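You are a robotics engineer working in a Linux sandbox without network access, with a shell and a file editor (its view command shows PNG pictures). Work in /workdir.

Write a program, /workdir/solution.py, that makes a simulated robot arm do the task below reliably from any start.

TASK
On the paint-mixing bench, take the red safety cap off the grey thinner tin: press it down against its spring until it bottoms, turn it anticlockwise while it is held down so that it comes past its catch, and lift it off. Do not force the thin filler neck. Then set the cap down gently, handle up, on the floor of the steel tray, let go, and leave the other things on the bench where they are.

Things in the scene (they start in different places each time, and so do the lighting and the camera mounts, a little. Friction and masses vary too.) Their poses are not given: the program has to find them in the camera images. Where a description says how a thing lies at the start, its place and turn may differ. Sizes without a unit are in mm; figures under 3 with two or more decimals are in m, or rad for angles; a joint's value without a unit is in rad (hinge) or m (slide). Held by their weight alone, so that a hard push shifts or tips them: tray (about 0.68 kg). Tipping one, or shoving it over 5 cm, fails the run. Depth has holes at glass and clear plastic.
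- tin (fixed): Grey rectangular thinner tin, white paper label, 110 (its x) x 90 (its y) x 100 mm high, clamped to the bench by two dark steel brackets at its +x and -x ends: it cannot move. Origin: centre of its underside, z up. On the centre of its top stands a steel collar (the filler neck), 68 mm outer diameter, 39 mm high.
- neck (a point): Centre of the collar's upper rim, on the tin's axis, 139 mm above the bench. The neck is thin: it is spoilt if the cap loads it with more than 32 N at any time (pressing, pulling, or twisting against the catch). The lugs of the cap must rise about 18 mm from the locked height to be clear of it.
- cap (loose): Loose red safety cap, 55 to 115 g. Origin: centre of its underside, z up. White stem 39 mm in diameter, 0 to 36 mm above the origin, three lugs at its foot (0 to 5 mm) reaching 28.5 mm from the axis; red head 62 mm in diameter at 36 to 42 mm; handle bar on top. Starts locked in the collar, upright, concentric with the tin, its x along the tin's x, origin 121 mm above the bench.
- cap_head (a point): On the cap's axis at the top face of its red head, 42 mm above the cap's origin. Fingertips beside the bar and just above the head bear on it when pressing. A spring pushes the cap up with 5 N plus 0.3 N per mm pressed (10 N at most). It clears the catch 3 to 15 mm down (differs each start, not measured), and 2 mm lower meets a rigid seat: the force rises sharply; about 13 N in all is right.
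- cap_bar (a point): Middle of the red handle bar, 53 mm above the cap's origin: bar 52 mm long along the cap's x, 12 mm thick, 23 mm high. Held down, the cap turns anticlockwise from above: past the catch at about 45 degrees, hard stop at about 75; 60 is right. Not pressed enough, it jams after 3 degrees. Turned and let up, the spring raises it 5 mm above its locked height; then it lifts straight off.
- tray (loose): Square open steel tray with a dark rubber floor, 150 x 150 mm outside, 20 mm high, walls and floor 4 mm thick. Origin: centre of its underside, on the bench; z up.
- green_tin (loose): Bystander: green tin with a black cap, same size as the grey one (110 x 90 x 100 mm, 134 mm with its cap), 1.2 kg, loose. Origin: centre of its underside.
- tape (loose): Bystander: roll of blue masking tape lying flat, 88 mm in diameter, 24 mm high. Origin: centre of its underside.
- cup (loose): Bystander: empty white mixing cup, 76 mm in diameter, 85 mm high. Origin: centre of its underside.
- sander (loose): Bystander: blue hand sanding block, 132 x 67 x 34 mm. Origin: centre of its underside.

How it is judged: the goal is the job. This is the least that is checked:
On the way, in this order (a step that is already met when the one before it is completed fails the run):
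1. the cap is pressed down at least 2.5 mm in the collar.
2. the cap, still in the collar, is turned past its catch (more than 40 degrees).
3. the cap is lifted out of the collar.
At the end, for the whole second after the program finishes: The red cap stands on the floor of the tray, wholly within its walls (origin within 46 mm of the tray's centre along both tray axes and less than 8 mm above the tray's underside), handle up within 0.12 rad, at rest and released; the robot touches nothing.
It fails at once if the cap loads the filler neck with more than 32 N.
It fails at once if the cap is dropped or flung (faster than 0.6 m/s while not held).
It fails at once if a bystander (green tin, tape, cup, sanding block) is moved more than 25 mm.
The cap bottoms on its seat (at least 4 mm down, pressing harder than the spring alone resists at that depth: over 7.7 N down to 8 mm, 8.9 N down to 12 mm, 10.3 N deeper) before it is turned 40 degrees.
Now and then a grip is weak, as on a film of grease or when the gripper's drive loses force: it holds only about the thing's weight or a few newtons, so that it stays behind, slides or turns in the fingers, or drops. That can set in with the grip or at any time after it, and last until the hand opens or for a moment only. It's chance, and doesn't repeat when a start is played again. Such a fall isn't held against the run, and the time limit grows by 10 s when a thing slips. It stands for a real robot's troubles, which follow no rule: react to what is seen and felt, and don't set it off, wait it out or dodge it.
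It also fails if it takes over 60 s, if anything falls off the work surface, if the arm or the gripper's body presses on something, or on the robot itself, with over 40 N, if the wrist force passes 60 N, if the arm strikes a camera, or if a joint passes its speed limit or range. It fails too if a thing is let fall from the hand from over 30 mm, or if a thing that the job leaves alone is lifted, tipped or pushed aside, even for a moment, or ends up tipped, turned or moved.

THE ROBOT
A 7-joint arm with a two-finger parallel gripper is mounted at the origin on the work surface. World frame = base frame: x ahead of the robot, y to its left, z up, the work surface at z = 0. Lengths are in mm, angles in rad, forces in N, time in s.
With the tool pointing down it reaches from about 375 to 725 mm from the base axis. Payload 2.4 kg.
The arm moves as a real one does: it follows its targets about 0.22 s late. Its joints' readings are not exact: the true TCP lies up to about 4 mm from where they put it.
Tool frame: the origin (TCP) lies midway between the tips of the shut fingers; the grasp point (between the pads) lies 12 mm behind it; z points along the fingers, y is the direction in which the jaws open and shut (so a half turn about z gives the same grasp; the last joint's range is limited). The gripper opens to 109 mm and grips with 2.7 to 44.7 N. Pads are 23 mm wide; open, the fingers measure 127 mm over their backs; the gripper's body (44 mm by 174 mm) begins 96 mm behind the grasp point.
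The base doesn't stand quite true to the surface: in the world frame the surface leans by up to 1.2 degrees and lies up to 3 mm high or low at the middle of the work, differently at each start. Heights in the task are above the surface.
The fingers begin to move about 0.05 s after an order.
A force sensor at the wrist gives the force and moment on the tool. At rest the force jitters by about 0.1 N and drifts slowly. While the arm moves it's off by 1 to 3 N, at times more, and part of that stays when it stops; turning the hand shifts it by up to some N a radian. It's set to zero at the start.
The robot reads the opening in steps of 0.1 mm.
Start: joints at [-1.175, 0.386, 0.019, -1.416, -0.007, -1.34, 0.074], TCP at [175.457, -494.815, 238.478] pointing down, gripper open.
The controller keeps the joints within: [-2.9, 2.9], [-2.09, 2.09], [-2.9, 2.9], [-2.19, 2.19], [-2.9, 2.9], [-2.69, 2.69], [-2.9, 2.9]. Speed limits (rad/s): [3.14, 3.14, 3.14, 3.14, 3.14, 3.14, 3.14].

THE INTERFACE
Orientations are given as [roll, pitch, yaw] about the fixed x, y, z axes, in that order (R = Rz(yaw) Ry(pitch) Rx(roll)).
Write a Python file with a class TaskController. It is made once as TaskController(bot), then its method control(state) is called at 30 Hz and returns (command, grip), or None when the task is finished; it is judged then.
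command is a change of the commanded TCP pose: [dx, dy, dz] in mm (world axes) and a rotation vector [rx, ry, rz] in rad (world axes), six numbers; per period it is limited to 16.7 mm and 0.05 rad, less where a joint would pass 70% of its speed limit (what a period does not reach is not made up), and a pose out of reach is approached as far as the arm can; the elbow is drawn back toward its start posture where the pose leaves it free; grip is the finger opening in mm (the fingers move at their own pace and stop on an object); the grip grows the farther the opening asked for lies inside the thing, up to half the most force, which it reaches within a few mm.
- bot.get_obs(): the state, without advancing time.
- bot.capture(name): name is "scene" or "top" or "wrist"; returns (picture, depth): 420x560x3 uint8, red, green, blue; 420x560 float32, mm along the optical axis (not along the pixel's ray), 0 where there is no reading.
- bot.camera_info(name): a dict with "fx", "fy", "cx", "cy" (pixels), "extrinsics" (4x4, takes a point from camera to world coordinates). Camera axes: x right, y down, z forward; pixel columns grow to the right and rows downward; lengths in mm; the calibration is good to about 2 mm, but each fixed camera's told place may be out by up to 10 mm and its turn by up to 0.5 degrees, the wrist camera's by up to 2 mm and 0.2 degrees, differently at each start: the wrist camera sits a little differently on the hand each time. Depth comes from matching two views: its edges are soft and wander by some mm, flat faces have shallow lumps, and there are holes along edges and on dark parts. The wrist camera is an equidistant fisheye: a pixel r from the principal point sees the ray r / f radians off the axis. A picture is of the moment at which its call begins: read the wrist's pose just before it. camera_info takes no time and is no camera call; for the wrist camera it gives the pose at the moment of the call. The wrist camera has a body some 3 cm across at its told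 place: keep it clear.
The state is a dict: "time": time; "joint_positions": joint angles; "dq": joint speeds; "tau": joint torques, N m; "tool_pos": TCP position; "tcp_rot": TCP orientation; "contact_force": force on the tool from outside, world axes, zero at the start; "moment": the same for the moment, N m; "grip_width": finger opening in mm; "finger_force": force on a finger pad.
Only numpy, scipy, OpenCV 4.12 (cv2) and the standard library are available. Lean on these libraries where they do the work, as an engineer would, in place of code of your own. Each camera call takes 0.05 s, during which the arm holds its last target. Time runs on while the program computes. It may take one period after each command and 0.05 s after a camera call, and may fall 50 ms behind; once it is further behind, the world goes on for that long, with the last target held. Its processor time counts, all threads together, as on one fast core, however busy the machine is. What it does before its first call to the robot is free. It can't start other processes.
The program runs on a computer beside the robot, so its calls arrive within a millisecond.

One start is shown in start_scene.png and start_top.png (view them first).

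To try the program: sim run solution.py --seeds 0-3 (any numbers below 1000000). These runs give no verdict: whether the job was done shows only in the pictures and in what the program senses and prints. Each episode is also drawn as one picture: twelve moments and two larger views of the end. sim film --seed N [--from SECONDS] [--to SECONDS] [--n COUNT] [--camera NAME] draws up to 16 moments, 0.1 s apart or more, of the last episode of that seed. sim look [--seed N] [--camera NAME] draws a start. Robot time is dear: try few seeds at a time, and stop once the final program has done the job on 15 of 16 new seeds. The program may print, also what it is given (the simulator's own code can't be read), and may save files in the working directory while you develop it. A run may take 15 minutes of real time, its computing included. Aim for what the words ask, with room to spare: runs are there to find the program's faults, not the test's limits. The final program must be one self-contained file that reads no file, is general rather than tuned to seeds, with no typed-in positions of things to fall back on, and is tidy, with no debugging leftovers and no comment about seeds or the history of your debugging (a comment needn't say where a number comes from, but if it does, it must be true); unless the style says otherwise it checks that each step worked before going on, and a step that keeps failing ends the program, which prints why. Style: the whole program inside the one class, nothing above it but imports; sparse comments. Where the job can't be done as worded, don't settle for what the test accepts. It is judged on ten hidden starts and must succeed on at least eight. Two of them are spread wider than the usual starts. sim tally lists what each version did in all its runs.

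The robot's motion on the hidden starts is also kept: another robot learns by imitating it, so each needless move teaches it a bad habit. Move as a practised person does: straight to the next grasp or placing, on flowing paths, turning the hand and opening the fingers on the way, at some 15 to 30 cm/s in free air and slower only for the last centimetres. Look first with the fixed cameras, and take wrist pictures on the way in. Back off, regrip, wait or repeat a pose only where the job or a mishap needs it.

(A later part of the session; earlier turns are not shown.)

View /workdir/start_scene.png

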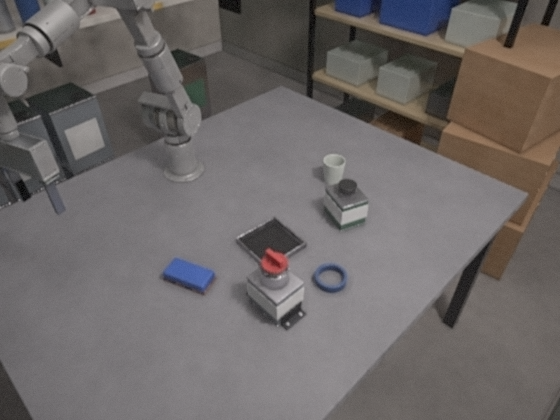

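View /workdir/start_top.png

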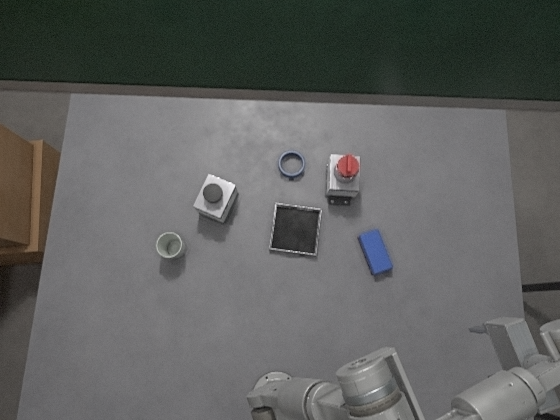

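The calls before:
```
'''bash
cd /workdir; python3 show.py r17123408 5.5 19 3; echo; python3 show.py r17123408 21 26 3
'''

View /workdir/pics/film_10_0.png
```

```text
 5.50  639.0  -71.5  213.3 |  -0.8  -1.3 -17.1 |   26.1   25.6 | F   0.1   0.8   0.3 | M  0.04 -0.02  0.02 | 36.0 0 move
 5.60  638.5  -72.5  206.8 |  -0.4  -0.3 -19.4 |   25.9   25.5 | F  -0.1   1.8  -0.3 | M  0.02 -0.01  0.03 | 36.0 0 move
 5.70  637.8  -73.4  199.2 |  -0.0   0.5 -20.2 |   25.7   25.4 | F  -0.3   0.6  -0.4 | M  0.02 -0.02  0.02 | 36.0 0 move
 5.80  637.4  -74.2  190.9 |   0.2   1.4 -19.5 |   25.6   25.3 | F   0.5   1.0  -0.3 | M  0.00 -0.00  0.01 | 36.0 0 move
 5.90  637.1  -74.9  182.7 |   0.4   2.1 -17.2 |   25.4   25.2 | F  -0.5   1.6  -0.2 | M  0.02 -0.00  0.04 | 36.0 0 move
 6.00  636.8  -75.6  175.1 |   0.6   2.8 -13.3 |   25.2   25.1 | F  -0.7   0.1   0.4 | M  0.02 -0.02  0.01 | 36.0 0 move
 6.10  636.6  -75.6  169.0 |   0.9   2.8  -7.9 |   25.1   25.1 | F  -0.0   1.3  -0.1 | M  0.02 -0.00  0.02 | 36.0 0 move
 6.20  636.6  -74.7  164.9 |   0.8   1.8  -3.8 |   25.1   25.1 | F  -0.3   1.6   0.1 | M  0.01 -0.01  0.03 | 36.0 0 move
 6.30  636.7  -74.2  162.9 |   0.8   1.3  -1.8 |   25.2   25.1 | F   0.1   1.1  -0.4 | M  0.01 -0.00  0.02 | 36.0 0 move
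 6.40  636.8  -73.9  162.1 |   0.7   1.0  -0.9 |   25.2   25.1 | F  -0.1   1.3   0.2 | M  0.01 -0.01  0.01 | 36.0 0 move
 6.50  636.7  -73.8  161.7 |   0.7   0.9  -0.6 |   25.2   25.1 | F   0.3   0.9  -0.1 | M  0.01 -0.03  0.02 | 36.0 0 move
 6.60  636.6  -73.7  161.4 |   0.8   0.8  -0.3 |   25.2   25.1 | F   0.4   1.2  -0.1 | M  0.01 -0.01  0.02 | 36.0 0 move
 6.75  636.3  -73.6  161.0 |   1.2   0.8   0.1 |   25.2   25.1 | F   0.4   1.1   0.2 | M  0.01 -0.01  0.01 | 32.8 0 move
 6.85  636.0  -73.7  160.8 |   1.4   0.8   0.3 |   25.2   25.1 | F   0.3   1.3  -0.0 | M  0.01 -0.01  0.01 | 20.0 0 move
 6.95  636.0  -73.8  160.7 |   1.5   0.9   0.4 |   25.2   25.1 | F   0.5   1.2   0.5 | M  0.03 -0.01  0.02 | 12.0 22 move
 7.05  636.0  -73.8  160.7 |   1.5   0.9   0.4 |   25.2   25.1 | F   0.6   0.9  -0.4 | M -0.00  0.00  0.02 | 12.0 22 move
 7.15  636.0  -73.8  160.7 |   1.5   0.9   0.4 |   25.2   25.1 | F   0.0   1.0  -0.5 | M  0.00  0.10  0.03 | 12.0 22 move
 7.25  636.0  -73.8  160.7 |   1.5   0.9   0.4 |   25.2   25.1 | F  -0.5   1.0  -1.0 | M  0.02  0.18  0.03 | 12.0 22 move
 7.35  636.0  -73.8  160.8 |   1.5   0.9   0.4 |   25.2   25.1 | F  -0.8   0.8  -1.4 | M  0.01  0.24  0.03 | 12.0 22 move
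 7.45  636.0  -73.8  160.8 |   1.4   0.9   0.4 |   25.2   25.1 | F  -0.9   0.9  -1.9 | M  0.01  0.27  0.03 | 12.0 22 move
 7.55  636.0  -73.8  160.8 |   1.4   0.9   0.4 |   25.2   25.1 | F  -1.2   0.9  -2.5 | M -0.01  0.30  0.03 | 12.0 22 move
 7.65  636.0  -73.8  160.8 |   1.4   0.9   0.2 |   25.2   25.1 | F  -1.2   0.9  -3.0 | M -0.01  0.34  0.03 | 12.0 22 
 7.80  636.0  -73.8  160.8 |   1.4   0.9  -0.2 |   25.2   25.1 | F  -1.7   0.9  -3.3 | M -0.01  0.42  0.03 | 12.0 22 
 7.90  636.1  -73.8  160.8 |   1.3   0.9  -0.6 |   25.2   25.1 | F  -2.0   0.9  -3.1 | M  0.02  0.50  0.04 | 12.0 22 
 8.00  636.3  -73.8  160.8 |   1.1   0.9  -1.0 |   25.2   25.1 | F  -1.9   1.0  -2.3 | M  0.02  0.53  0.02 | 12.0 22 
 8.10  636.6  -73.8  160.8 |   0.8   0.9  -1.4 |   25.2   25.1 | F  -1.9   1.0  -1.4 | M  0.03  0.55  0.01 | 12.0 22 
 8.20  636.9  -73.7  160.7 |   0.4   0.9  -1.7 |   25.2   25.1 | F  -1.4   1.4  -0.5 | M  0.05  0.56  0.01 | 12.0 22 
 8.30  637.4  -73.7  160.7 |   0.0   0.9  -2.1 |   25.2   25.1 | F  -1.5   1.3   1.2 | M  0.05  0.48  0.01 | 12.0 22 
 8.40  637.5  -73.8  160.6 |  -0.1   0.9  -2.4 |   25.2   25.1 | F  -1.3   1.2   2.9 | M  0.07  0.50  0.01 | 12.0 22 
 8.50  637.5  -73.8  160.6 |  -0.2   1.0  -2.8 |   25.0   25.1 | F  -1.8   1.3   4.4 | M  0.10  0.57 -0.00 | 12.0 22 
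 8.60  637.6  -73.9  160.2 |  -0.2   1.0  -2.8 |   25.0   25.1 | F  -2.5   1.7   4.5 | M  0.11  0.65  0.00 | 12.0 22 
 8.70  637.6  -73.9  159.7 |  -0.3   1.1  -2.7 |   25.1   25.1 | F  -2.8   1.4   4.8 | M  0.11  0.76 -0.00 | 12.0 22 
 8.80  637.6  -74.0  159.1 |  -0.3   1.1  -2.5 |   25.1   25.1 | F  -2.6   1.4   5.0 | M  0.12  0.74 -0.02 | 12.0 22 
 8.90  637.6  -74.0  158.4 |  -0.3   1.1  -2.2 |   25.1   25.1 | F  -2.5   1.3   5.3 | M  0.10  0.66 -0.03 | 12.0 22 
 9.00  637.6  -74.0  158.0 |  -0.3   1.1  -2.2 |   25.1   25.1 | F  -2.4   1.3   5.4 | M  0.10  0.68 -0.01 | 12.0 22 
 9.10  637.6  -74.0  157.6 |  -0.3   1.1  -2.2 |   25.1   25.1 | F  -2.3   1.2   5.4 | M  0.10  0.67 -0.01 | 12.0 22 
 9.20  637.6  -74.0  157.2 |  -0.2   1.1  -2.2 |   25.1   25.1 | F  -2.2   1.3   5.9 | M  0.10  0.68 -0.03 | 12.0 22 
 9.30  638.2  -73.6  156.8 |  -0.9   0.8  -2.2 |   25.2   25.1 | F  -0.9   1.5   5.1 | M  0.06  0.31 -0.02 | 12.0 18 
 9.40  638.2  -73.6  156.3 |  -0.9   0.8  -2.1 |   25.2   25.1 | F  -0.9   1.3   4.9 | M  0.10  0.22 -0.02 | 12.0 18 
 9.50  638.2  -73.6  155.9 |  -0.9   0.8  -2.1 |   25.2   25.1 | F  -0.6   1.2   5.2 | M  0.11  0.23 -0.02 | 12.0 18 
 9.60  638.2  -73.6  155.5 |  -0.9   0.8  -2.2 |   25.2   25.1 | F  -0.7   1.5   5.6 | M  0.11  0.24 -0.00 | 12.0 18 
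 9.70  638.2  -73.6  155.2 |  -0.9   0.8  -2.2 |   25.2   25.1 | F  -0.5   1.3   5.9 | M  0.11  0.23 -0.02 | 12.0 18 
 9.80  638.2  -73.6  154.8 |  -0.9   0.8  -2.2 |   25.2   25.1 | F  -1.0   1.1   6.2 | M  0.12  0.25 -0.03 | 12.0 18 
 9.90  638.2  -73.6  154.5 |  -0.9   0.8  -2.3 |   25.2   25.1 | F  -1.1   1.2   5.8 | M  0.11  0.26 -0.02 | 12.0 18 
10.00  638.2  -73.6  154.1 |  -0.9   0.8  -2.3 |   25.2   25.1 | F  -0.9   1.3   5.7 | M  0.12  0.27  0.00 | 12.0 18 
10.10  638.2  -73.6  153.7 |  -0.9   0.8  -2.3 |   25.2   25.1 | F  -0.7   1.2   6.0 | M  0.11  0.28 -0.03 | 12.0 18 
10.20  638.1  -73.6  153.3 |  -0.9   0.8  -2.4 |   25.2   25.1 | F  -0.6   1.2   6.4 | M  0.12  0.28 -0.02 | 12.0 18 
10.30  638.1  -73.6  153.0 |  -0.9   0.8  -2.4 |   25.2   25.1 | F  -0.5   1.0   6.2 | M  0.12  0.30 -0.03 | 12.0 18 
10.40  638.1  -73.6  152.6 |  -0.9   0.8  -2.4 |   25.2   25.1 | F  -0.7   1.2   6.4 | M  0.14  0.29 -0.03 | 12.0 18 
10.50  638.2  -73.6  152.3 |  -1.0   0.8  -2.5 |   25.2   25.1 | F  -0.6   1.3   6.6 | M  0.13  0.30 -0.02 | 12.0 18 
10.60  638.1  -73.6  151.9 |  -0.9   0.8  -2.5 |   25.2   25.1 | F  -0.4   1.4   6.5 | M  0.14  0.31 -0.02 | 12.0 18 
10.70  638.1  -73.7  151.5 |  -0.9   0.8  -2.5 |   25.2   25.1 | F  -0.8   1.3   6.8 | M  0.14  0.31 -0.02 | 12.0 18 
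10.80  638.1  -73.6  151.2 |  -1.0   0.8  -2.6 |   25.2   25.1 | F  -0.9   1.4   6.8 | M  0.14  0.33 -0.03 | 12.0 18 
10.90  638.1  -73.6  150.8 |  -1.0   0.8  -2.6 |   25.2   25.1 | F  -0.6   1.4   7.2 | M  0.13  0.33 -0.01 | 12.0 18 
11.00  638.1  -73.6  150.4 |  -1.0   0.8  -2.6 |   25.2   25.1 | F  -0.8   1.2   7.0 | M  0.15  0.33 -0.03 | 12.0 18 
11.10  638.1  -73.6  150.1 |  -0.9   0.8  -2.7 |   25.2   25.1 | F  -0.9   1.5   7.2 | M  0.15  0.35 -0.02 | 12.0 18 
11.20  638.1  -73.6  149.7 |  -1.0   0.8  -2.7 |   25.2   25.1 | F  -0.9   1.4   7.3 | M  0.15  0.36 -0.01 | 12.0 18 
11.30  638.1  -73.6  149.3 |  -1.0   0.8  -2.7 |   25.2   25.1 | F  -1.1   1.3   7.2 | M  0.15  0.37 -0.03 | 12.0 18 
11.40  638.1  -73.6  149.0 |  -1.0   0.8  -2.8 |   25.2   25.1 | F  -0.8   1.2   7.3 | M  0.15  0.36 -0.03 | 12.0 18 
11.50  638.1  -73.6  148.6 |  -1.0   0.8  -2.8 |   25.2   25.1 | F  -0.9   1.1   7.5 | M  0.14  0.37 -0.02 | 12.0 18 
11.60  638.1  -73.6  148.2 |  -1.0   0.8  -2.8 |   25.2   25.1 | F  -1.1   1.4   7.6 | M  0.15  0.38 -0.02 | 12.0 18 
11.70  638.1  -73.6  147.9 |  -1.0   0.8  -2.9 |   25.2   25.1 | F  -1.2   1.1   7.5 | M  0.15  0.39 -0.02 | 12.0 18 
11.80  638.1  -73.6  147.5 |  -1.0   0.8  -2.9 |   25.2   25.1 | F  -1.2   1.2   7.6 | M  0.16  0.40 -0.00 | 12.0 18 
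11.90  638.1  -73.6  147.1 |  -1.0   0.8  -2.9 |   25.2   25.1 | F  -1.2   1.2   8.1 | M  0.15  0.40 -0.02 | 12.0 18 
12.00  638.1  -73.6  146.8 |  -1.0   0.8  -3.0 |   25.2   25.1 | F  -0.9   0.8   7.8 | M  0.15  0.41 -0.01 | 12.0 18 
12.10  638.1  -73.6  146.4 |  -1.0   0.8  -3.0 |   25.2   25.1 | F  -0.9   1.2   7.9 | M  0.17  0.42 -0.01 | 12.0 18 
12.20  638.1  -73.6  146.0 |  -1.0   0.8  -3.0 |   25.2   25.1 | F  -1.1   1.3   8.2 | M  0.17  0.41 -0.01 | 12.0 18 
12.30  638.1  -73.7  145.7 |  -1.0   0.8  -3.1 |   25.2   25.1 | F  -1.2   1.3   8.7 | M  0.16  0.42  0.00 | 12.0 18 
12.40  638.1  -73.6  145.3 |  -1.0   0.8  -3.1 |   25.2   25.1 | F  -1.2   1.0   8.8 | M  0.15  0.42  0.00 | 12.0 18 
12.50  638.1  -73.7  144.9 |  -1.0   0.8  -3.1 |   25.2   25.1 | F  -1.5   1.4   9.1 | M  0.16  0.42  0.00 | 12.0 18 
12.60  638.1  -73.6  144.6 |  -1.0   0.8  -3.2 |   25.2   25.1 | F  -1.4   1.5   9.2 | M  0.16  0.42  0.01 | 12.0 18 
12.70  638.1  -73.6  144.2 |  -1.1   0.8  -3.2 |   25.2   25.1 | F  -1.6   1.5   9.5 | M  0.16  0.44  0.02 | 12.0 18 
12.80  638.1  -73.6  143.8 |  -1.1   0.8  -3.2 |   25.2   25.1 | F  -1.6   1.4   9.2 | M  0.16  0.44  0.02 | 12.0 18 
12.90  638.1  -73.6  143.5 |  -1.1   0.8  -3.3 |   25.2   25.1 | F  -1.1   1.6   9.2 | M  0.16  0.44 -0.00 | 12.0 18 
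13.00  638.1  -73.6  143.1 |  -1.1   0.8  -3.3 |   25.2   25.1 | F  -1.3   1.0   9.4 | M  0.16  0.45  0.01 | 12.0 18 
13.10  638.2  -73.6  142.8 |  -1.2   0.8  -3.4 |   25.2   25.1 | F  -1.4   1.5  10.2 | M  0.20  0.47  0.01 | 12.0 18 
13.20  638.4  -73.5  142.8 |  -1.4   0.7  -3.8 |   25.2   25.1 | F  -1.6   1.2  11.4 | M  0.21  0.48 -0.01 | 12.0 18 
13.30  638.6  -73.4  142.8 |  -1.7   0.6  -4.2 |   25.2   25.1 | F  -1.2   1.6  12.4 | M  0.20  0.47  0.00 | 12.0 18 
13.40  638.8  -73.3  142.8 |  -1.8   0.5  -4.3 |   25.3   25.1 | F  -1.3   1.2  13.5 | M  0.23  0.49  0.01 | 12.0 18 move
13.50  639.0  -73.2  142.8 |  -2.1   0.4  -4.3 |   25.3   25.1 | F  -1.3   1.5  14.5 | M  0.24  0.50 -0.00 | 12.0 18 move
13.60  639.1  -73.1  142.7 |  -2.2   0.3  -4.3 |   25.3   25.1 | F  -1.1   1.3  14.6 | M  0.23  0.49 -0.01 | 12.0 18 move
13.70  639.1  -73.1  142.7 |  -2.2   0.3  -4.3 |   25.3   25.1 | F  -1.2   1.4  14.6 | M  0.25  0.50 -0.01 | 12.0 18 move
13.80  639.2  -73.1  142.7 |  -2.2   0.3  -4.3 |   25.3   25.1 | F  -1.2   1.5  14.7 | M  0.25  0.51 -0.01 | 12.0 18 move
13.90  639.2  -73.1  142.8 |  -2.2   0.3  -4.3 |   25.3   25.1 | F  -1.2   1.5  14.6 | M  0.25  0.51  0.00 | 12.0 18 move
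14.00  639.2  -73.1  142.7 |  -2.2   0.3  -4.3 |   25.3   25.1 | F  -1.1   1.5  14.5 | M  0.24  0.49 -0.01 | 12.0 18 move
14.10  639.2  -73.1  142.8 |  -2.2   0.3  -4.3 |   25.3   25.1 | F  -1.3   1.6  14.4 | M  0.24  0.50  0.00 | 12.0 18 move
14.20  639.2  -73.1  142.8 |  -2.2   0.3  -4.3 |   25.3   25.1 | F  -1.1   1.5  14.3 | M  0.24  0.48 -0.00 | 12.0 18 move
14.30  639.2  -73.1  142.8 |  -2.2   0.3  -4.3 |   25.3   25.1 | F  -1.1   1.5  14.3 | M  0.23  0.48  0.00 | 12.0 18 move
14.40  639.2  -73.1  142.8 |  -2.3   0.3  -4.2 |   25.3   26.7 | F  -1.1   1.5  14.2 | M  0.23  0.48 -0.01 | 12.0 18 
14.50  639.2  -73.1  142.7 |  -2.4   0.4  -4.2 |   25.5   29.1 | F  -1.3   1.8  14.0 | M  0.22  0.44 -0.03 | 12.0 18 
14.60  639.4  -73.2  142.7 |  -2.7   0.5  -3.9 |   26.7   31.5 | F  -0.7   1.6  17.5 | M  0.22  0.50 -0.04 | 12.0 19 
14.70  639.7  -73.4  142.7 |  -3.1   0.6  -3.4 |   28.6   33.9 | F  -0.7   1.2  20.3 | M  0.27  0.54 -0.06 | 12.0 18 
14.80  639.7  -73.6  142.6 |  -3.2   0.9  -3.0 |   30.7   36.3 | F  -0.5   1.1  19.7 | M  0.27  0.47 -0.04 | 12.0 18 
14.90  639.7  -73.8  142.7 |  -3.3   1.1  -2.6 |   33.0   38.7 | F  -0.5   1.0  18.7 | M  0.24  0.38 -0.05 | 12.0 18 
15.00  639.7  -73.9  142.7 |  -3.4   1.1  -2.3 |   35.3   41.1 | F   0.1   0.5  18.3 | M  0.20  0.35 -0.04 | 12.0 18 
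15.10  639.6  -73.7  142.7 |  -3.4   0.9  -2.1 |   37.7   43.5 | F  -0.8   0.3  17.4 | M  0.21  0.35 -0.04 | 12.0 18 
15.20  639.6  -73.5  142.7 |  -3.4   0.7  -1.9 |   40.1   45.9 | F  -0.2   0.9  15.2 | M  0.20  0.27 -0.03 | 12.0 18 
15.30  639.6  -73.3  142.7 |  -3.4   0.5  -1.8 |   42.6   48.3 | F  -0.2   1.8  14.9 | M  0.17  0.21 -0.02 | 12.0 18 
15.40  639.6  -73.1  142.8 |  -3.4   0.3  -1.7 |   45.0   50.7 | F   0.7   1.2  15.1 | M  0.14  0.15 -0.02 | 12.0 18 
15.50  639.6  -72.7  142.8 |  -3.5  -0.1  -1.6 |   47.4   53.1 | F   0.9   1.2  14.2 | M  0.12  0.11 -0.03 | 12.0 18 
15.60  639.5  -72.6  142.8 |  -3.4  -0.2  -1.5 |   49.8   55.5 | F  -0.0   0.9  13.9 | M  0.10  0.11 -0.02 | 12.0 18 
15.70  639.5  -72.5  142.8 |  -3.4  -0.3  -1.5 |   52.2   57.9 | F  -0.0   0.7  13.3 | M  0.12  0.11 -0.03 | 12.0 18 
15.80  639.4  -72.3  142.8 |  -3.4  -0.5  -1.5 |   54.7   60.3 | F   0.5   1.3  13.1 | M  0.11  0.11 -0.02 | 12.0 18 
15.90  639.3  -72.2  142.8 |  -3.3  -0.6  -1.4 |   57.1   62.7 | F   0.2   1.2  12.8 | M  0.06  0.15 -0.02 | 12.0 18 
16.00  639.2  -72.3  142.8 |  -3.2  -0.5  -1.4 |   59.4   65.1 | F   0.4   0.4  14.0 | M  0.07  0.15 -0.04 | 12.0 18 
16.10  639.1  -72.3  142.8 |  -3.2  -0.5  -1.3 |   61.8   67.5 | F  -0.4   0.5  13.4 | M  0.07  0.17 -0.02 | 12.0 18 
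16.20  639.0  -72.3  142.8 |  -3.2  -0.5  -1.3 |   64.3   69.9 | F  -0.7   1.5  13.7 | M  0.07  0.17 -0.02 | 12.0 18 
16.30  639.0  -72.3  142.8 |  -3.2  -0.5  -1.3 |   66.7   72.3 | F   0.0   1.9  13.5 | M  0.06  0.18 -0.02 | 12.0 18 
16.40  638.9  -72.2  142.8 |  -3.1  -0.6  -1.2 |   69.1   74.7 | F  -0.1   1.5  13.5 | M  0.05  0.18 -0.01 | 12.0 18 
16.50  638.8  -72.1  142.8 |  -3.1  -0.7  -1.2 |   71.5   77.1 | F  -0.3   1.2  13.1 | M  0.07  0.18 -0.02 | 12.0 18 
16.60  638.8  -71.9  142.8 |  -3.2  -0.8  -1.2 |   73.9   79.5 | F  -0.2   1.4  13.1 | M  0.05  0.18 -0.01 | 12.0 18 
16.70  638.8  -71.9  142.8 |  -3.2  -0.9  -1.2 |   76.3   81.9 | F  -0.0   1.3  13.1 | M  0.03  0.15 -0.02 | 12.0 18 
16.80  638.8  -71.9  142.8 |  -3.2  -0.8  -1.2 |   78.7   84.3 | F  -0.1   1.3  13.2 | M  0.04  0.15 -0.02 | 12.0 18 
16.90  638.7  -71.8  142.8 |  -3.2  -0.9  -1.2 |   81.1   85.1 | F   0.4   1.1  12.9 | M  0.04  0.15 -0.02 | 12.0 18 
17.00  638.6  -71.7  142.8 |  -3.1  -1.0  -1.2 |   83.2   85.1 | F  -0.2   1.3  13.5 | M  0.05  0.16 -0.01 | 12.0 18 
17.10  638.6  -71.7  142.8 |  -3.2  -1.0  -1.1 |   84.4   85.1 | F  -0.2   1.6  13.0 | M  0.05  0.17 -0.02 | 12.0 18 
17.20  638.5  -71.6  142.8 |  -3.1  -1.0  -1.1 |   85.0   85.1 | F   0.3   1.8  13.1 | M  0.04  0.04 -0.00 | 12.0 18 
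17.30  638.5  -71.6  142.8 |  -3.1  -1.0  -1.1 |   85.3   85.1 | F   0.3   1.4  13.2 | M  0.05  0.03 -0.00 | 12.0 18 
17.40  638.5  -71.6  142.8 |  -3.1  -1.0  -1.1 |   85.4   85.1 | F   0.4   1.4  13.3 | M  0.08  0.04  0.01 | 12.0 18 
17.50  638.4  -71.6  142.9 |  -3.1  -1.0  -1.2 |   85.4   85.1 | F   0.5   1.4  11.9 | M  0.02  0.03 -0.02 | 12.0 18 
17.60  638.4  -71.6  142.9 |  -3.0  -1.0  -1.3 |   85.5   85.1 | F   0.5   1.2  10.7 | M -0.01 -0.02  0.00 | 12.0 17 
17.70  638.3  -71.6  143.0 |  -3.0  -1.0  -1.0 |   85.5   85.1 | F   0.7   1.3   9.0 | M -0.04 -0.11  0.00 | 12.0 18 
17.85  638.3  -71.6  143.2 |  -2.9  -1.0   0.3 |   85.4   85.1 | F   1.0   1.3   8.9 | M -0.04 -0.16  0.02 | 12.0 18 
17.95  638.3  -71.7  143.7 |  -2.9  -0.9   1.3 |   85.4   85.1 | F   0.3   1.3   8.5 | M -0.02 -0.10  0.01 | 12.0 18 
18.05  638.3  -71.7  144.5 |  -2.9  -0.9   2.0 |   85.4   85.1 | F   0.6   1.5   8.3 | M  0.00 -0.13  0.02 | 12.0 18 
18.15  638.4  -71.7  145.5 |  -3.0  -0.8   2.5 |   85.4   85.1 | F   0.8   1.1   8.1 | M -0.02 -0.15  0.00 | 12.0 18 
18.25  638.4  -71.7  146.5 |  -2.9  -0.9   3.0 |   85.4   85.1 | F   1.1   0.8   8.1 | M -0.04 -0.19  0.02 | 12.0 18 
18.35  638.4  -71.7  147.6 |  -2.9  -0.9   3.4 |   85.4   85.1 | F   1.1   1.0   7.6 | M -0.03 -0.23  0.01 | 12.0 18 
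18.45  638.4  -71.7  148.8 |  -2.9  -0.9   3.7 |   85.4   85.1 | F   0.6   1.1   7.1 | M -0.05 -0.26  0.02 | 12.0 18 
18.55  638.5  -71.7  149.9 |  -2.9  -0.9   4.1 |   85.4   85.1 | F   0.9   1.0   6.9 | M -0.05 -0.29  0.00 | 12.0 18 
18.65  638.4  -71.7  151.0 |  -2.8  -0.9   4.5 |   85.4   85.1 | F   1.3   1.0   6.2 | M -0.05 -0.28  0.01 | 12.0 18 
18.75  638.3  -71.7  152.1 |  -2.6  -1.0   4.9 |   85.5   85.1 | F   1.2   0.7   6.2 | M -0.05 -0.28  0.01 | 12.0 18 
18.85  638.2  -71.7  153.2 |  -2.5  -1.0   5.3 |   85.6   85.1 | F   1.4   1.2   5.8 | M -0.05 -0.27  0.02 | 12.0 18 
18.95  638.1  -71.7  154.3 |  -2.4  -1.0   5.7 |   85.6   85.1 | F   1.2   0.7   5.1 | M -0.05 -0.27  0.02 | 12.0 18 

21.05  636.1  -75.6  188.0 |   1.2   2.5   3.4 |   85.1   85.1 | F  -0.3   1.0  -0.9 | M  0.01 -0.02  0.01 | 11.8 22 
21.20  636.3  -76.0  190.3 |  -1.4   4.2   1.2 |   85.0   85.1 | F  -0.1   1.0  -1.4 | M -0.03  0.00 -0.01 | 11.8 22 move
21.30  636.3  -74.8  191.3 |  -8.5   6.8   0.2 |   85.1   85.1 | F  -0.0   1.3  -1.1 | M  0.01 -0.01  0.03 | 11.8 22 move
21.40  634.7  -73.2  192.5 | -17.7  10.8  -1.0 |   85.2   85.1 | F  -0.5   0.3  -0.5 | M -0.02 -0.04  0.01 | 11.8 22 move
21.50  628.6  -69.7  192.3 | -25.5  14.7  -0.8 |   85.2   85.1 | F  -0.4   0.9  -1.6 | M -0.00 -0.03 -0.00 | 11.8 22 move
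21.60  619.4  -64.5  192.3 | -32.7  18.2  -0.9 |   85.2   85.1 | F  -1.3   0.1  -0.9 | M -0.01 -0.03  0.01 | 11.8 22 move
21.70  607.2  -57.8  192.6 | -38.6  21.0  -1.1 |   85.2   85.1 | F   0.1   0.8   0.0 | M -0.01 -0.04  0.03 | 11.8 22 move
21.80  592.4  -49.7  192.8 | -42.9  23.0  -1.3 |   85.2   85.1 | F   0.4   1.6   0.0 | M -0.01 -0.02  0.01 | 11.8 22 move
21.90  575.5  -40.6  193.0 | -45.6  24.2  -1.5 |   85.2   85.1 | F  -1.9  -0.3  -0.5 | M -0.01 -0.01  0.01 | 11.8 22 move
22.00  557.4  -30.7  193.2 | -46.6  24.4  -1.7 |   85.2   85.1 | F  -0.6   1.0  -1.5 | M -0.00 -0.01  0.01 | 11.8 22 move
22.10  538.4  -20.6  193.4 | -45.8  23.9  -1.9 |   85.2   85.1 | F   0.2   2.0  -0.6 | M  0.02 -0.01  0.01 | 11.8 22 move
22.20  519.2  -10.5  193.5 | -42.9  22.4  -2.0 |   85.2   85.1 | F   0.2   1.0  -0.6 | M  0.01 -0.02  0.01 | 11.8 22 move
22.30  500.1   -0.2  193.5 | -37.8  19.5  -2.0 |   85.3   85.1 | F   0.6   1.1  -0.5 | M  0.01 -0.00  0.01 | 11.8 22 move
22.40  483.4   10.4  193.6 | -31.9  14.6  -2.1 |   85.5   85.1 | F  -0.7   2.7  -1.0 | M  0.12  0.01  0.02 | 11.8 22 move
22.50  468.7   17.4  193.5 | -24.2  11.3  -2.0 |   85.5   85.1 | F  -1.5   0.5  -0.3 | M  0.00  0.03  0.02 | 11.8 22 move
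22.60  456.9   23.4  193.5 | -14.9   6.6  -2.0 |   85.5   85.1 | F  -0.3   2.0  -0.2 | M  0.02  0.04  0.02 | 11.8 22 move
22.70  449.0   27.1  193.1 |  -7.0   2.9  -3.4 |   85.4   85.1 | F  -0.7   0.3  -0.6 | M  0.03  0.02  0.01 | 11.8 22 move
22.80  444.7   28.6  192.2 |  -2.7   1.4  -7.6 |   85.3   85.1 | F  -0.7   1.5  -0.5 | M  0.02 -0.00  0.01 | 11.8 22 move
22.90  442.8   28.9  190.0 |  -0.8   1.1 -13.2 |   85.3   85.1 | F   0.3   1.2  -0.5 | M  0.01 -0.01  0.02 | 11.8 22 move
23.00  442.1   28.9  186.7 |  -0.1   1.1 -19.9 |   85.2   85.1 | F  -0.4   1.5   0.3 | M -0.00  0.01  0.02 | 11.8 22 move
23.10  441.8   28.9  180.0 |   0.2   1.1 -25.0 |   85.1   85.1 | F  -1.0   1.6  -1.8 | M  0.01  0.00  0.01 | 11.8 22 move
23.20  441.7   29.0  170.5 |   0.3   1.0 -28.6 |   85.1   85.1 | F   0.9   1.3  -0.7 | M  0.00 -0.02  0.01 | 11.8 22 move
23.30  441.6   29.0  159.3 |   0.4   1.0 -31.2 |   85.2   85.1 | F  -0.1   1.5   0.3 | M  0.00 -0.00  0.01 | 11.8 22 move
23.40  441.6   29.0  146.9 |   0.4   1.0 -32.9 |   85.2   85.1 | F  -0.7   0.6  -0.4 | M -0.00  0.00  0.02 | 11.8 22 move
23.50  441.6   29.0  133.6 |   0.4   1.0 -33.5 |   85.2   85.1 | F  -0.0   0.2  -1.7 | M  0.01 -0.01  0.01 | 11.8 22 move
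23.60  441.6   29.0  120.0 |   0.4   1.0 -32.9 |   85.2   85.1 | F  -0.5   0.7  -0.2 | M  0.02 -0.01  0.01 | 11.8 22 move
23.70  441.6   29.0  106.4 |   0.4   1.0 -31.1 |   85.2   85.1 | F  -0.2   1.6  -1.1 | M  0.01 -0.01  0.00 | 11.8 22 move
23.80  441.6   29.0   93.3 |   0.4   1.0 -28.1 |   85.2   85.1 | F   0.1   0.2  -0.8 | M  0.00 -0.01 -0.00 | 11.8 22 move
23.90  441.5   29.0   81.3 |   0.5   1.0 -23.9 |   85.2   85.1 | F  -0.6   1.0  -0.2 | M  0.01  0.00  0.00 | 11.8 22 move
24.00  441.4   29.1   70.8 |   0.6   0.9 -18.4 |   85.2   85.1 | F   0.2   2.4  -1.0 | M  0.00 -0.01  0.01 | 11.8 22 move
24.10  441.4   29.1   62.4 |   0.6   0.9 -11.8 |   85.2   85.1 | F  -0.9   1.0  -0.8 | M  0.00 -0.01  0.01 | 11.8 22 move
24.20  441.3   29.1   56.5 |   0.7   0.9  -5.9 |   85.2   85.1 | F  -0.4   1.0  -0.3 | M -0.00 -0.01  0.01 | 11.8 22 move
24.30  441.3   29.1   53.3 |   0.7   0.9  -2.7 |   85.2   85.1 | F   0.0   0.9  -0.7 | M  0.01 -0.01  0.00 | 11.8 22 move
24.40  441.4   29.1   51.9 |   0.6   0.9  -1.3 |   85.2   85.1 | F  -0.3   1.3  -1.2 | M  0.00 -0.01  0.01 | 11.8 22 move
24.55  441.4   29.1   51.2 |   0.6   0.9  -1.6 |   85.2   85.1 | F  -0.2   1.3  -1.0 | M  0.00 -0.01  0.01 | 11.8 22 
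24.65  441.4   29.1   50.8 |   0.5   0.9  -2.3 |   85.2   85.1 | F  -0.2   1.7   1.1 | M  0.03  0.05  0.01 | 11.8 22 
24.75  441.5   29.1   50.7 |   0.4   0.9  -2.1 |   85.2   85.1 | F  -0.8   2.2   7.8 | M  0.09  0.32  0.00 | 11.8 22 move
24.85  441.6   29.2   50.7 |   0.3   0.8  -2.1 |   85.2   85.1 | F  -1.3   2.2  11.9 | M  0.13  0.48 -0.01 | 11.8 22 move
24.95  441.6   29.2   50.6 |   0.3   0.8  -2.0 |   85.2   85.1 | F  -1.6   2.4  13.3 | M  0.13  0.52 -0.02 | 11.8 22 move
25.05  441.7   29.2   50.6 |   0.3   0.8  -2.0 |   85.2   85.1 | F  -1.6   2.4  14.2 | M  0.13  0.53  0.00 | 11.8 22 move
25.15  441.6   29.2   50.6 |   0.3   0.8  -2.0 |   85.2   85.1 | F  -1.4   2.5  15.0 | M  0.15  0.51 -0.01 | 11.8 22 move
25.25  441.9   29.3   50.3 |   0.0   0.7  -1.7 |   85.2   85.1 | F  -0.1   1.5   0.2 | M  0.03 -0.03  0.01 | 12.5 0 move
25.35  442.6   29.2   49.1 |  -0.7   0.8  -0.5 |   85.2   85.1 | F  -0.2   1.2  -0.1 | M  0.01 -0.01  0.01 | 23.1 0 move
25.45  442.0   29.1   48.7 |  -0.1   0.9  -0.1 |   85.2   85.1 | F  -0.3   1.0   0.0 | M  0.01 -0.01  0.01 | 33.9 0 move
25.55  441.2   29.1   48.6 |   0.7   0.9  -0.0 |   85.2   85.1 | F  -0.1   0.9  -0.5 | M  0.01  0.00  0.02 | 35.8 0 move
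25.65  440.7   29.0   48.6 |   1.3   1.0   0.0 |   85.2   85.1 | F  -0.2   1.2  -0.1 | M  0.01 -0.01  0.02 | 36.0 0 move
25.75  440.6   29.0   48.6 |   1.4   1.0   1.7 |   85.2   85.1 | F   0.0   1.3  -0.1 | M  0.01 -0.02 -0.01 | 36.0 0 move
25.85  440.3   28.9   48.6 |   1.7   1.1   6.3 |   85.2   85.1 | F   0.3   1.4   0.0 | M  0.01 -0.02  0.00 | 36.0 0 move
25.95  439.4   28.8   49.2 |   2.5   1.2  12.4 |   85.2   85.1 | F   0.1   1.4  -0.0 | M  0.00 -0.02  0.02 | 36.0 0 move
```

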